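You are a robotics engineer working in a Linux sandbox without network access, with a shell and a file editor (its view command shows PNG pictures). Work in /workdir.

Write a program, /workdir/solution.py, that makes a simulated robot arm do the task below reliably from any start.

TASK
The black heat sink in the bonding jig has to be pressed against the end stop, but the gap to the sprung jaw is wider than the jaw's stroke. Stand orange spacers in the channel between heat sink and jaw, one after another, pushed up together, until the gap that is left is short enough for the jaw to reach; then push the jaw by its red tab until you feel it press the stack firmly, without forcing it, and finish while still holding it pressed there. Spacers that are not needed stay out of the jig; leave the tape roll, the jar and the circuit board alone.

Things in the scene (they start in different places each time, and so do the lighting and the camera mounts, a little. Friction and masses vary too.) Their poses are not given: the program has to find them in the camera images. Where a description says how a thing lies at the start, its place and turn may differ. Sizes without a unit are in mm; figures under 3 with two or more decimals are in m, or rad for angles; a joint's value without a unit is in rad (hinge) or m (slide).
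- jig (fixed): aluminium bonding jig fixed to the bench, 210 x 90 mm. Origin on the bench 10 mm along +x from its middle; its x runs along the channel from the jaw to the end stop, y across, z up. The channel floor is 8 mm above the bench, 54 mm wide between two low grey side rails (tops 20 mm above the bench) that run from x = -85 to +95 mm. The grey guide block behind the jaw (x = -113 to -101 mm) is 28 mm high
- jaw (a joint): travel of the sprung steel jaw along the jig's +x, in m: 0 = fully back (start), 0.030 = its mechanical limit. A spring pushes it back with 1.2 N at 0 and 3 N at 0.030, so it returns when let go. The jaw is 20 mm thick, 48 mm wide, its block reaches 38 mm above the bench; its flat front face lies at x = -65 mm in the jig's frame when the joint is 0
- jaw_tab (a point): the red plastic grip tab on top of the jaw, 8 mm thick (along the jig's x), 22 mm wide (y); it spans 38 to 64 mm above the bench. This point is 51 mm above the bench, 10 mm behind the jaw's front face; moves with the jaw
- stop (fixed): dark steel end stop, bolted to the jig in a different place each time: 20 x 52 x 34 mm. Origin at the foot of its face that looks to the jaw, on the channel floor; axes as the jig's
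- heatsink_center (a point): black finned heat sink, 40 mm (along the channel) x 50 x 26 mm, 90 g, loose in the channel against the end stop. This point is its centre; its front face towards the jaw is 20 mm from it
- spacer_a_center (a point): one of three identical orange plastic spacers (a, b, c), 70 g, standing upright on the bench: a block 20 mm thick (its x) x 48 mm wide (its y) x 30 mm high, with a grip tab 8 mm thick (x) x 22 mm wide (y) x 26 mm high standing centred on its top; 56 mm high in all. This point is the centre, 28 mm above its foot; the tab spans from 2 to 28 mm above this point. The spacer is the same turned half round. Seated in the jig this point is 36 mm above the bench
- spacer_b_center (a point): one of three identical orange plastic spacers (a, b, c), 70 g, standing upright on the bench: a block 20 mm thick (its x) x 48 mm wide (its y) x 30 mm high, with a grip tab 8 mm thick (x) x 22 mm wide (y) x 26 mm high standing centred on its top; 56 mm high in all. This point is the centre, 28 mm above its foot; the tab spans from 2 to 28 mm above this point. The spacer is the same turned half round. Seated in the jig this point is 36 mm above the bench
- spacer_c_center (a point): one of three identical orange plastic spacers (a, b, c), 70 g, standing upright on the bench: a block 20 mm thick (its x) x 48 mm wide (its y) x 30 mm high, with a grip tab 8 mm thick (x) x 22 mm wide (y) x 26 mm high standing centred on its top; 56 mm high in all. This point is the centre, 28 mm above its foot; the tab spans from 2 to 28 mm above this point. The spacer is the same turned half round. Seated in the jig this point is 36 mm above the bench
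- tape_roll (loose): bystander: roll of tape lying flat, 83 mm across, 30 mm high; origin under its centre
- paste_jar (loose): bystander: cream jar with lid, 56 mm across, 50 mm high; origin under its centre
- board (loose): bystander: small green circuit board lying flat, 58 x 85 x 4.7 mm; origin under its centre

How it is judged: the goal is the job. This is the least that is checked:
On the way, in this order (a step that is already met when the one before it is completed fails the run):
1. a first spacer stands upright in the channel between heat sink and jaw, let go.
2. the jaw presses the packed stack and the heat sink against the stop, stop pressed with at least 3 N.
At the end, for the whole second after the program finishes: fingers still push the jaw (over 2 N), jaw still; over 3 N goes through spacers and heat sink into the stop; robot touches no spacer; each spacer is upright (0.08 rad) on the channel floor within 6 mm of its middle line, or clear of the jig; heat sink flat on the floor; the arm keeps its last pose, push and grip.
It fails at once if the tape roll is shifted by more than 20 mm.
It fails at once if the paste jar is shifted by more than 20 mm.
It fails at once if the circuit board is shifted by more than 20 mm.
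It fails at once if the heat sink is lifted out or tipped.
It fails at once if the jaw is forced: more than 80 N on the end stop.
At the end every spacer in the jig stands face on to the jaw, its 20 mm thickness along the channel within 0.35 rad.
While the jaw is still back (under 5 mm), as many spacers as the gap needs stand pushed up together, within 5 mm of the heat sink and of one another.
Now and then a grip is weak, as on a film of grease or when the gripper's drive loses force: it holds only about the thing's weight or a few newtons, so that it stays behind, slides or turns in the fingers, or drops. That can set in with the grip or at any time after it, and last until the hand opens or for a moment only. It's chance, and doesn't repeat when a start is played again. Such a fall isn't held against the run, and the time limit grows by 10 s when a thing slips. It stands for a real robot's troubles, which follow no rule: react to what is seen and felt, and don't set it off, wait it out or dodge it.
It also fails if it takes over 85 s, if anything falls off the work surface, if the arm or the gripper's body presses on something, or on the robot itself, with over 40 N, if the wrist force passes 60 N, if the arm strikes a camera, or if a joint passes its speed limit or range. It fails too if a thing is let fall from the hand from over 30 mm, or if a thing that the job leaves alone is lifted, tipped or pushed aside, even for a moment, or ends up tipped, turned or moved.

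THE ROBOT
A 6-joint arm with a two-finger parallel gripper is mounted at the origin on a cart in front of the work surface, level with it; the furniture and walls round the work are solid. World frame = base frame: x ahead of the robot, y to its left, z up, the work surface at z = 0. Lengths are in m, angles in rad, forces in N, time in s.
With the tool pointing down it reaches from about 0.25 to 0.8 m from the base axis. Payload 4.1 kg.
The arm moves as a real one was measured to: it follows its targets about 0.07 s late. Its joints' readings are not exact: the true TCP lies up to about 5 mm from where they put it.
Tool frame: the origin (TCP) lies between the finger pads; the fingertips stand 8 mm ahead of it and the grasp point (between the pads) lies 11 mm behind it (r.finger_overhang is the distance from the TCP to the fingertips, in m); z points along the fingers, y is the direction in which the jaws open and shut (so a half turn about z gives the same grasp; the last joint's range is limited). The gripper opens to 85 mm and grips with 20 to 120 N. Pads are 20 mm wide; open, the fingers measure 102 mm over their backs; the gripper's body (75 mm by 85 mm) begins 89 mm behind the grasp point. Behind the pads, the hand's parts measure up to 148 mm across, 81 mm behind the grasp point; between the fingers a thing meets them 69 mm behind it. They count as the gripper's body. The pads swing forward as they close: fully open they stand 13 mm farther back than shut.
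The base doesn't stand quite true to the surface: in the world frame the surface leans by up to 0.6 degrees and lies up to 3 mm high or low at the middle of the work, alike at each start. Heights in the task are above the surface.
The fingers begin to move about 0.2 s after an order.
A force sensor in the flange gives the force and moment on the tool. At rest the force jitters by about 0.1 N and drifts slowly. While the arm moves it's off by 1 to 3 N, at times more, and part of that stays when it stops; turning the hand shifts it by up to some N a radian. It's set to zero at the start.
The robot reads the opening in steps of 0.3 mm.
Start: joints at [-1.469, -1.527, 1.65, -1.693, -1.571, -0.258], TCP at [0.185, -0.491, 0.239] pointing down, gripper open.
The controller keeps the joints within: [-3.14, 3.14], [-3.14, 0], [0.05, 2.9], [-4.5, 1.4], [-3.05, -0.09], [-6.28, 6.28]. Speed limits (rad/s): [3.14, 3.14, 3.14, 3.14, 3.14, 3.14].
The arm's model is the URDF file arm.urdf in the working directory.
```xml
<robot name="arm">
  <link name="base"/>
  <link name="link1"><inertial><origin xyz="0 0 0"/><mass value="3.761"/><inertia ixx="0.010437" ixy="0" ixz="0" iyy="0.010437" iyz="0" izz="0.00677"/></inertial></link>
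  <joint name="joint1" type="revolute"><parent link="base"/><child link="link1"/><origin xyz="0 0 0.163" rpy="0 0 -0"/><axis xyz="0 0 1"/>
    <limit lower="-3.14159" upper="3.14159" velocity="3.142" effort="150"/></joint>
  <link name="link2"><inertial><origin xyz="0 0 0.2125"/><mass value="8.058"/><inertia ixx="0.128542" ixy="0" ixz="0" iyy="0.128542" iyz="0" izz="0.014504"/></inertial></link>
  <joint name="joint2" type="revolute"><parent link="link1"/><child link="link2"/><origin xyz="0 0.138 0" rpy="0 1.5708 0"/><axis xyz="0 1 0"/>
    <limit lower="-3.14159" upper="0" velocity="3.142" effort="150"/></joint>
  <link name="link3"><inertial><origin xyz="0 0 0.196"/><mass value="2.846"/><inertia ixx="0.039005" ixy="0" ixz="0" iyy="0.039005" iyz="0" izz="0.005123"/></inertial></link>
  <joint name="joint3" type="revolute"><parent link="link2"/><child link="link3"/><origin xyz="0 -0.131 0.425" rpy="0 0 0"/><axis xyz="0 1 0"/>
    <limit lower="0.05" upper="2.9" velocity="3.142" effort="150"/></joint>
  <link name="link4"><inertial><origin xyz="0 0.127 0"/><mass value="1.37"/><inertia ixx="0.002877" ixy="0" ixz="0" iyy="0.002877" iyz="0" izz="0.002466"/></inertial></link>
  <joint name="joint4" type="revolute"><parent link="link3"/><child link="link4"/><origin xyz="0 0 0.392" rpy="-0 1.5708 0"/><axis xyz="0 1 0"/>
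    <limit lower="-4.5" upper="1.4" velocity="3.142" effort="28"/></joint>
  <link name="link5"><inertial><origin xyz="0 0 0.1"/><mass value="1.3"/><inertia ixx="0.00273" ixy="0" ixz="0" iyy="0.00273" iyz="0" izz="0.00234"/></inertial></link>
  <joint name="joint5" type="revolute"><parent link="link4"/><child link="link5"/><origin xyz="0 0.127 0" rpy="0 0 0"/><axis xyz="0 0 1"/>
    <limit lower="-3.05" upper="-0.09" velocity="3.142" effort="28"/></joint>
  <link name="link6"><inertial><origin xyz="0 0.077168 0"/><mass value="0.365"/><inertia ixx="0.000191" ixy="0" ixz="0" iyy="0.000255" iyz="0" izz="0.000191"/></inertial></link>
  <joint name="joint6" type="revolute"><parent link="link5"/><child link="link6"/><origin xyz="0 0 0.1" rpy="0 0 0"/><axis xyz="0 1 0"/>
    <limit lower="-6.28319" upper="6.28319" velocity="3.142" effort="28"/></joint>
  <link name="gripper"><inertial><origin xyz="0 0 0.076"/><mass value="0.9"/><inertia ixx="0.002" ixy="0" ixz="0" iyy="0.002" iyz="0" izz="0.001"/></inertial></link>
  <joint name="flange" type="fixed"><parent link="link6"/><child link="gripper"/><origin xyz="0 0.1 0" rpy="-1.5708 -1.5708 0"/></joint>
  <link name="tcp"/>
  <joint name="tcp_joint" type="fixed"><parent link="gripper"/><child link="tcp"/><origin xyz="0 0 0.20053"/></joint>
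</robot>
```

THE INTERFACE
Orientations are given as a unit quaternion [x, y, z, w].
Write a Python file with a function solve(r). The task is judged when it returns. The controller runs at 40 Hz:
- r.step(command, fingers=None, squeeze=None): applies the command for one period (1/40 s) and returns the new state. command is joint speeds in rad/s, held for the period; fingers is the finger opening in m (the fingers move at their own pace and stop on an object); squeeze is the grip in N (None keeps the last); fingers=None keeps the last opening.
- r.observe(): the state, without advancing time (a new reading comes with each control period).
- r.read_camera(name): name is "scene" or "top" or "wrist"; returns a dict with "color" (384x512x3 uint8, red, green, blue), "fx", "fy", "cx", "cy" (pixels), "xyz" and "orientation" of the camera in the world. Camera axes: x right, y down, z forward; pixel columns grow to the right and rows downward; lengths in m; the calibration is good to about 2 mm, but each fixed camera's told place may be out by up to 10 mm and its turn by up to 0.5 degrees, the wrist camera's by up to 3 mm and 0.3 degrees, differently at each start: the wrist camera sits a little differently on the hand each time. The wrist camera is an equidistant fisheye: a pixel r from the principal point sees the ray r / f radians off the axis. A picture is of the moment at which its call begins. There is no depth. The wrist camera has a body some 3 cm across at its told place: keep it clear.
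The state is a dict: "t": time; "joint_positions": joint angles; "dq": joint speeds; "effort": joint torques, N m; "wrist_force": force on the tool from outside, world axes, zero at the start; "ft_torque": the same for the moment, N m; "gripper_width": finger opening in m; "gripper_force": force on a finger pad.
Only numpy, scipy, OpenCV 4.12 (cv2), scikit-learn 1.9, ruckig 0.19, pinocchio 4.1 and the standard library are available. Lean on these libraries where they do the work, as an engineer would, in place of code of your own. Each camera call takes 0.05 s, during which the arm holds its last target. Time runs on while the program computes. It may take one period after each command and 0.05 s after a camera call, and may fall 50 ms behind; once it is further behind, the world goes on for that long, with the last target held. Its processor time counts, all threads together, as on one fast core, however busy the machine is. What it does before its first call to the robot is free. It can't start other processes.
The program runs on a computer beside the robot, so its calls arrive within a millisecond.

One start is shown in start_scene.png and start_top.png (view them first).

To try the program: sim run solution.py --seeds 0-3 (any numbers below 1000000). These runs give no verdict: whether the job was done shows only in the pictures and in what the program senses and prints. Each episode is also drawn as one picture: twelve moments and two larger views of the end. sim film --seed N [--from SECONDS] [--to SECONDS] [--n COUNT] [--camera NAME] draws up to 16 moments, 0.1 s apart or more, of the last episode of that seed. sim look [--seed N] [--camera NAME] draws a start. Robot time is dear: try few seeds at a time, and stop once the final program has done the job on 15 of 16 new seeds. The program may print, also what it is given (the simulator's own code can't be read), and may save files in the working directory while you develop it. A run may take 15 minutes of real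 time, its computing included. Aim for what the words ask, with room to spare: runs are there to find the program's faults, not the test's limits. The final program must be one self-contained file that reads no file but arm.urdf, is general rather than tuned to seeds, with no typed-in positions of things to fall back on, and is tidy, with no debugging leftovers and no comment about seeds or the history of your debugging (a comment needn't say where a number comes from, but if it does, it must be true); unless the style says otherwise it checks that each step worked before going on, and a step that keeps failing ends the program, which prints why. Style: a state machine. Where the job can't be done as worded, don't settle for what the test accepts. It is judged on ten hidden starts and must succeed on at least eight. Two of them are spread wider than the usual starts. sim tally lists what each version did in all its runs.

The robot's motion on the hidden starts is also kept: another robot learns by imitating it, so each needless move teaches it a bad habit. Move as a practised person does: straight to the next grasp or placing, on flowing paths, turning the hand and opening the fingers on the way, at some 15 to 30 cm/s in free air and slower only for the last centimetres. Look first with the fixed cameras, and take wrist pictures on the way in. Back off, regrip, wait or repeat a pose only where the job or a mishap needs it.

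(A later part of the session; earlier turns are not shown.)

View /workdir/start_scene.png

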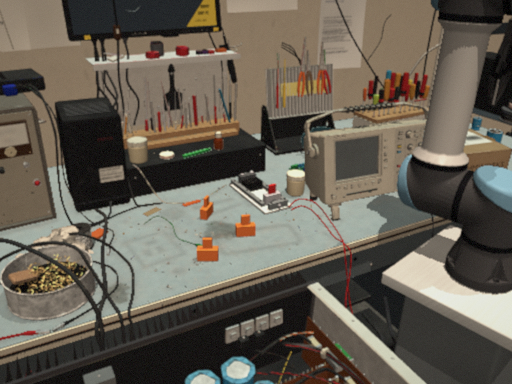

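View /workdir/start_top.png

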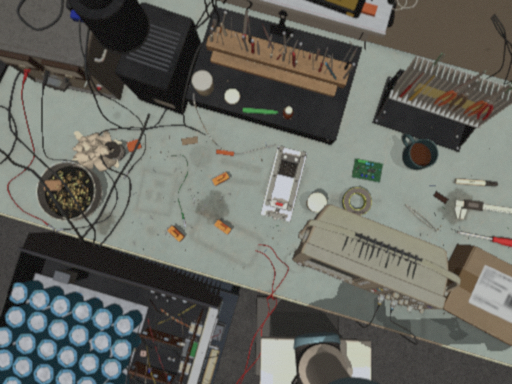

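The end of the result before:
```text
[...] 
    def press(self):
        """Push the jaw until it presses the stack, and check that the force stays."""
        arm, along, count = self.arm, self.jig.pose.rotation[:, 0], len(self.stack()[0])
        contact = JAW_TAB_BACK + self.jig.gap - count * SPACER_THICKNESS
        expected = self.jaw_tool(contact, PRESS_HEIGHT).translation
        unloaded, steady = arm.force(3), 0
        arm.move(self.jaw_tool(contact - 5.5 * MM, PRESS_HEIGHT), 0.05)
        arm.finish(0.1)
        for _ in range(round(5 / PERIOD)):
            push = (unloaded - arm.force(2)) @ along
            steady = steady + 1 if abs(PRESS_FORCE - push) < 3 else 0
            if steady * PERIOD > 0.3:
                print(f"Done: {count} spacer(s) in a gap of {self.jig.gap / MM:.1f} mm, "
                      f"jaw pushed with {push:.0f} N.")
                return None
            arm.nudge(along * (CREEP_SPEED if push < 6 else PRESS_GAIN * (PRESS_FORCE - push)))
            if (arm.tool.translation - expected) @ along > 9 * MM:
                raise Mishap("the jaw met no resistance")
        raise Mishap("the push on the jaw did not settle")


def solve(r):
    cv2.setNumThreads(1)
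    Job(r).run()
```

```bash
cd /workdir && cat > dev/t10.py <<'E'
import sys,pickle;sys.path.insert(0,'dev');sys.path.insert(0,'.')
import numpy as np,cv2,solution as S,pinocchio as pin
pics,log,ev=pickle.load(open('data/r_0.4713_0.1851.pkl','rb'))
print('\n'.join(ev))
ws=[p for p in pics if p['name']=='wrist']
true=pin.SE3([p for p in ws if 'jig' in p][-1]['jig'][0])
rows=[]
for p in ws:
    if 'jig' not in p: continue
    v=S.View(p,True)
    xs,ys=np.arange(-120,121)*1e-3,np.arange(-70,71)*1e-3
    pts=S.to_world(true,S.grid(xs,ys,.0205))
    c=v.sample(pts);sp=S.spot_map(S.log_brightness(c),2.0)
    a=np.clip(c,0,255).astype(np.uint8);b=np.clip(sp/0.08*255,0,255).astype(np.uint8)
    im=np.vstack([a,np.dstack([b]*3)]);im=cv2.resize(im,None,fx=2,fy=2)
    cv2.putText(im,'%s %.1f'%(p['state'],p['s']['t']),(5,20),0,.6,(255,255,0),2);rows.append(im)
cv2.imwrite('pics/a.png',np.hstack(rows[:6])[...,::-1])
E
python dev/t10.py
```

View /workdir/pics/a.png

```text
3.25 enter jig NONE
3.50 enter jig [599.3, 249.4, -3.9, 26.7] gap 75.55
4.67 reach spacer [553.0, 389.9, -4.6, 149.4, 0.0, -0.0] d=[-2.7, 3.5, -0.8, 2.7, 0.0, -0.0] share 0.99 n 77
6.83 carry spacer [595.1, 249.2, 68.7, 29.0, 1.2, -0.1] d=[-1.1, -1.7, -0.8, -0.3, 1.3, -0.1] share 0.96 n 52
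6.83 carry jig NONE
6.83 carry jig NONE
7.03 recover start
7.03 set_aside start
9.55 recover start
10.40 recover jig [597.0, 241.8, -5.0, 25.0] gap 76.57
10.40 recover spacer [493.3, 489.6, -5.0, 97.2, 0.0, 0.0] d=[-6.9, 1.7, 0.0, 2.9, 0.0, 0.0] share 0.91 n 90
10.40 recover spacer [590.7, 356.0, -8.3, 26.3, 0.1, -0.0] d=[-1.5, -0.9, -3.3, -0.4, 0.1, -0.0] share 0.95 n 186
10.40 recover spacer [434.6, 339.3, -4.8, 117.0, -0.1, -0.0] d=[-8.0, 1.0, 0.2, 1.8, -0.1, -0.0] share 0.93 n 70
10.97 reach spacer [592.5, 355.5, -4.8, 26.8, -0.1, -0.1] d=[1.6, -0.9, 0.2, 0.5, -0.1, -0.1] share 0.99 n 78
12.78 carry spacer [594.3, 243.3, 68.5, 24.4, -0.1, -0.1] d=[-0.9, -1.7, 0.1, -0.6, -0.1, -0.0] share 0.96 n 52
12.78 carry jig [596.0, 240.5, -4.3, 25.6] gap 77.02
14.90 release jig [595.6, 241.4, -1.5, 25.7] gap 76.56
14.90 release spacer [597.7, 241.4, 6.4, 29.5, 0.0, -0.0] d=[0.6, -0.6, -0.0, 3.8, 0.0, -0.0] share 0.96 n 26
15.78 reach spacer [433.7, 342.1, -4.7, 116.4, -0.1, -0.1] d=[2.3, 1.9, 0.3, -0.5, -0.1, -0.1] share 0.99 n 81
17.85 carry spacer [571.1, 236.7, 69.2, 27.6, 0.5, -0.1] d=[-0.3, -1.7, -2.5, -0.6, 0.6, -0.1] share 0.96 n 55
17.85 carry jig [597.0, 240.5, -4.2, 24.8] gap 76.59
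20.12 release jig [595.7, 242.0, -0.9, 25.7] gap 76.58
20.12 release spacer [575.5, 236.0, 7.1, 25.1, 0.0, -0.0] d=[-6.5, -0.7, 0.0, -0.5, 0.0, -0.0] share 0.95 n 41
21.27 reach spacer [494.3, 491.9, -4.8, 98.1, -0.0, -0.1] d=[2.5, 0.4, 0.2, 1.0, -0.0, -0.1] share 0.87 n 91
21.27 reach spacer [494.3, 491.9, -4.8, 98.1, -0.0, -0.1] d=[2.5, 0.5, 0.2, 1.0, -0.0, -0.1] share 0.87 n 91
23.70 carry spacer [552.0, 232.2, 68.6, 26.6, -0.4, -0.1] d=[-0.5, -1.8, -3.8, -0.1, -0.4, -0.1] share 0.96 n 56
23.70 carry jig [596.2, 240.6, -2.2, 25.4] gap 76.61
26.38 release jig [595.4, 241.2, -0.3, 25.7] gap 76.57
26.38 release spacer [558.3, 231.0, 7.8, 22.8, -0.0, -0.1] d=[-1.2, -0.5, 0.0, -2.9, -0.0, -0.1] share 0.95 n 41
26.38 reach_jaw start
27.10 press start
```

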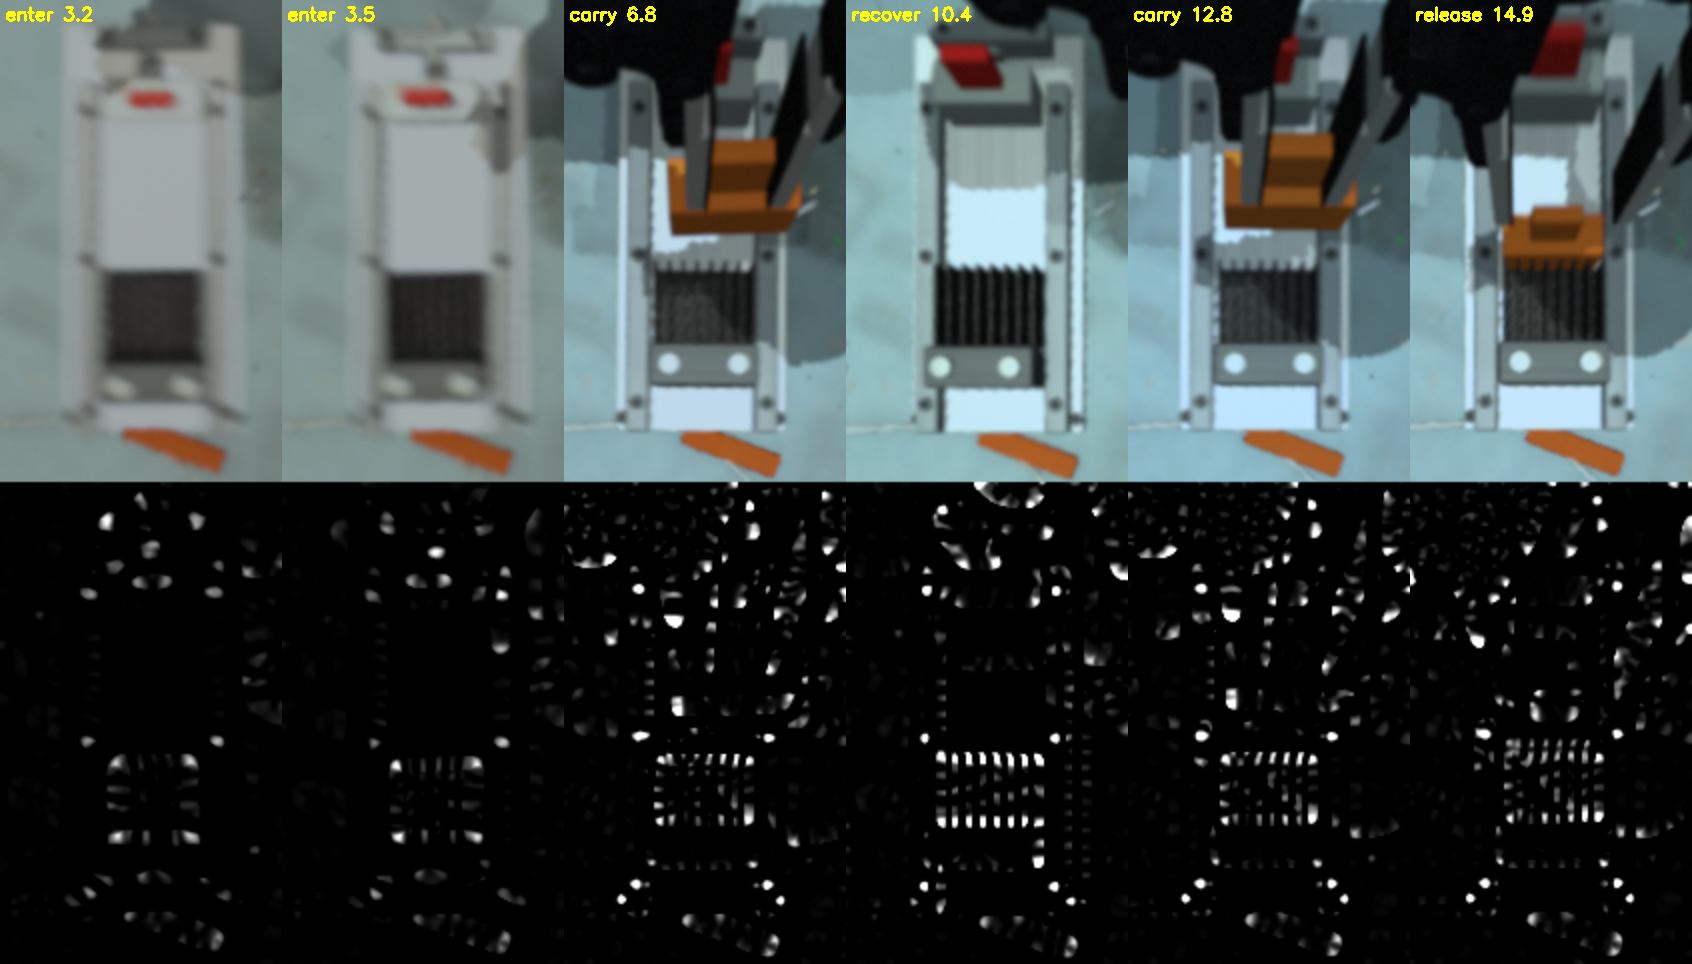

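```bash
cd /workdir && ls data/old | wc -l && cat > dev/t11.py <<'E'
import sys,pickle,glob,time;sys.path.insert(0,'dev');sys.path.insert(0,'.')
import numpy as np,cv2,solution as S,pinocchio as pin
from probe import fk
cv2.setNumThreads(1)
rng=np.random.default_rng(0);cases=[]
for n in glob.glob('data/r_*.pkl')+glob.glob('data/old/r_*.pkl'):
    try: pics,log,ev=pickle.load(open(n,'rb'))
    except Exception as e: continue
    for p in pics:
        if p['name']=='wrist' and p.get('state')=='carry' and 'jig' in p and 'fits' in p:
            v=S.View(p,True,S.hand_solids(fk(p['s']['joint_positions']),p['s']['gripper_width']))
            j=S.Jig(pin.SE3(p['jig'][0]),p['jig'][1]);sp=[pin.SE3(p['fits'][-1])]
            t=S.fit_jig(v,j,sp,.008)
            if t is not None: cases.append((v,S.Jig(t,j.stop),sp))
print(len(cases))
for mag in (4,8,11,15):
  for reaches in ((8,30),(8,14,30),(14,30),(8,16,30),(8,14,20,30)):
    rng=np.random.default_rng(1);ok=bad=none=0;t0=time.process_time()
    for v,j,sp in cases:
      for k in range(3):
        a=rng.uniform(0,6.28);J=S.Jig(j.pose*S.frame((mag*1e-3*np.cos(a),mag*1e-3*np.sin(a),rng.uniform(-.003,.003)),rng.uniform(-.03,.03)),j.stop)
        for r in reaches:
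            f=S.fit_jig(v,J,sp,r*1e-3)
            if f is not None:break
        if f is None:none+=1
        elif np.linalg.norm((f.translation-j.pose.translation)[:2])<.002:ok+=1
        else:bad+=1
    print(mag,reaches,ok,'bad',bad,'none',none,'%.1f ms'%((time.process_time()-t0)/len(cases)/3*1e3))
E
python dev/t11.py
```

```text
19
48
4 (8, 30) 144 bad 0 none 0 14.7 ms
4 (8, 14, 30) 144 bad 0 none 0 19.5 ms
4 (14, 30) 144 bad 0 none 0 24.2 ms
4 (8, 16, 30) 144 bad 0 none 0 21.4 ms
4 (8, 14, 20, 30) 144 bad 0 none 0 22.2 ms
8 (8, 30) 144 bad 0 none 0 20.2 ms
8 (8, 14, 30) 144 bad 0 none 0 12.7 ms
8 (14, 30) 144 bad 0 none 0 15.9 ms
8 (8, 16, 30) 144 bad 0 none 0 12.2 ms
8 (8, 14, 20, 30) 144 bad 0 none 0 11.4 ms
11 (8, 30) 143 bad 0 none 1 12.5 ms
11 (8, 14, 30) 143 bad 0 none 1 12.7 ms
11 (14, 30) 143 bad 0 none 1 17.6 ms
11 (8, 16, 30) 143 bad 0 none 1 22.0 ms
11 (8, 14, 20, 30) 143 bad 0 none 1 23.7 ms
15 (8, 30) 126 bad 1 none 17 37.3 ms
15 (8, 14, 30) 142 bad 1 none 1 29.2 ms
15 (14, 30) 142 bad 0 none 2 22.8 ms
15 (8, 16, 30) 126 bad 1 none 17 35.8 ms
15 (8, 14, 20, 30) 142 bad 1 none 1 35.8 ms
```

```bash
cd /workdir && cat > dev/t12.py <<'E'
import sys,pickle,glob,time;sys.path.insert(0,'dev');sys.path.insert(0,'.')
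import numpy as np,cv2,solution as S,pinocchio as pin
from probe import fk
pics,log,ev=pickle.load(open('data/r_0.4713_0.1851.pkl','rb'))
p=[p for p in pics if p.get('state')=='carry'][0]
v=S.View(p,True,S.hand_solids(fk(p['s']['joint_positions']),p['s']['gripper_width']))
j=S.Jig(pin.SE3(p['jig'][0]),p['jig'][1]);sp=[pin.SE3(p['fits'][-1])]
print(v.sees(S.to_world(j.pose,S.RAIL_SCREWS),S.spacer_solids(sp)+j.solids()))
print(v.sees(S.to_world(j.pose,S.RAIL_SCREWS),j.solids()))
ls=S.least_squares
def L(*a,**k):
    r=ls(*a,**k);print('   ',r.x.round(2),r.fun.round(1));return r
S.least_squares=L
for r in (8,11,14,20,30):
    f=S.fit_jig(v,j,sp,r*1e-3);print(r,f is not None and (f.translation*1e3,S.yaw_of(f)))
E
python dev/t12.py
```

```text
[False False  True  True  True  True]
[False False  True  True  True  True]
    [-5.4  -6.08 -2.07 -3.54] [ 1.8  0.1 -1.  -0.4 -1.1  0.8  0.4 -0.4 -0.3]
    [-5.27 -7.13 -1.1  -2.19] [ 2.9 -0.2 -0.2  0.2 -1.   0.2  0.2 -0.1 -0.1]
8 False
    [-5.42 -6.08 -2.18 -3.54] [ 1.8  0.  -1.  -0.4 -1.1  0.8  0.4 -0.4 -0.2]
    [-5.29 -7.12 -1.21 -2.19] [ 2.9 -0.2 -0.2  0.2 -1.1  0.2  0.2 -0.1 -0.1]
11 False
    [-5.42 -6.08 -2.23 -3.54] [ 1.8  0.  -1.  -0.4 -1.2  0.8  0.4 -0.4 -0.2]
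    [-5.3  -7.11 -1.26 -2.19] [ 2.9 -0.3 -0.2  0.1 -1.1  0.2  0.2 -0.1 -0.1]
14 False
    [-5.43 -6.08 -2.27 -3.54] [ 1.8  0.  -1.  -0.4 -1.2  0.8  0.4 -0.4 -0.1]
    [-5.31 -7.11 -1.31 -2.18] [ 2.9 -0.3 -0.2  0.1 -1.1  0.2  0.2 -0.1 -0.1]
20 False
    [-5.43 -6.08 -2.29 -3.54] [ 1.8  0.  -1.  -0.5 -1.2  0.8  0.4 -0.4 -0.1]
    [-5.31 -7.11 -1.33 -2.18] [ 2.9 -0.3 -0.2  0.1 -1.1  0.2  0.2 -0.1 -0. ]
30 False
```

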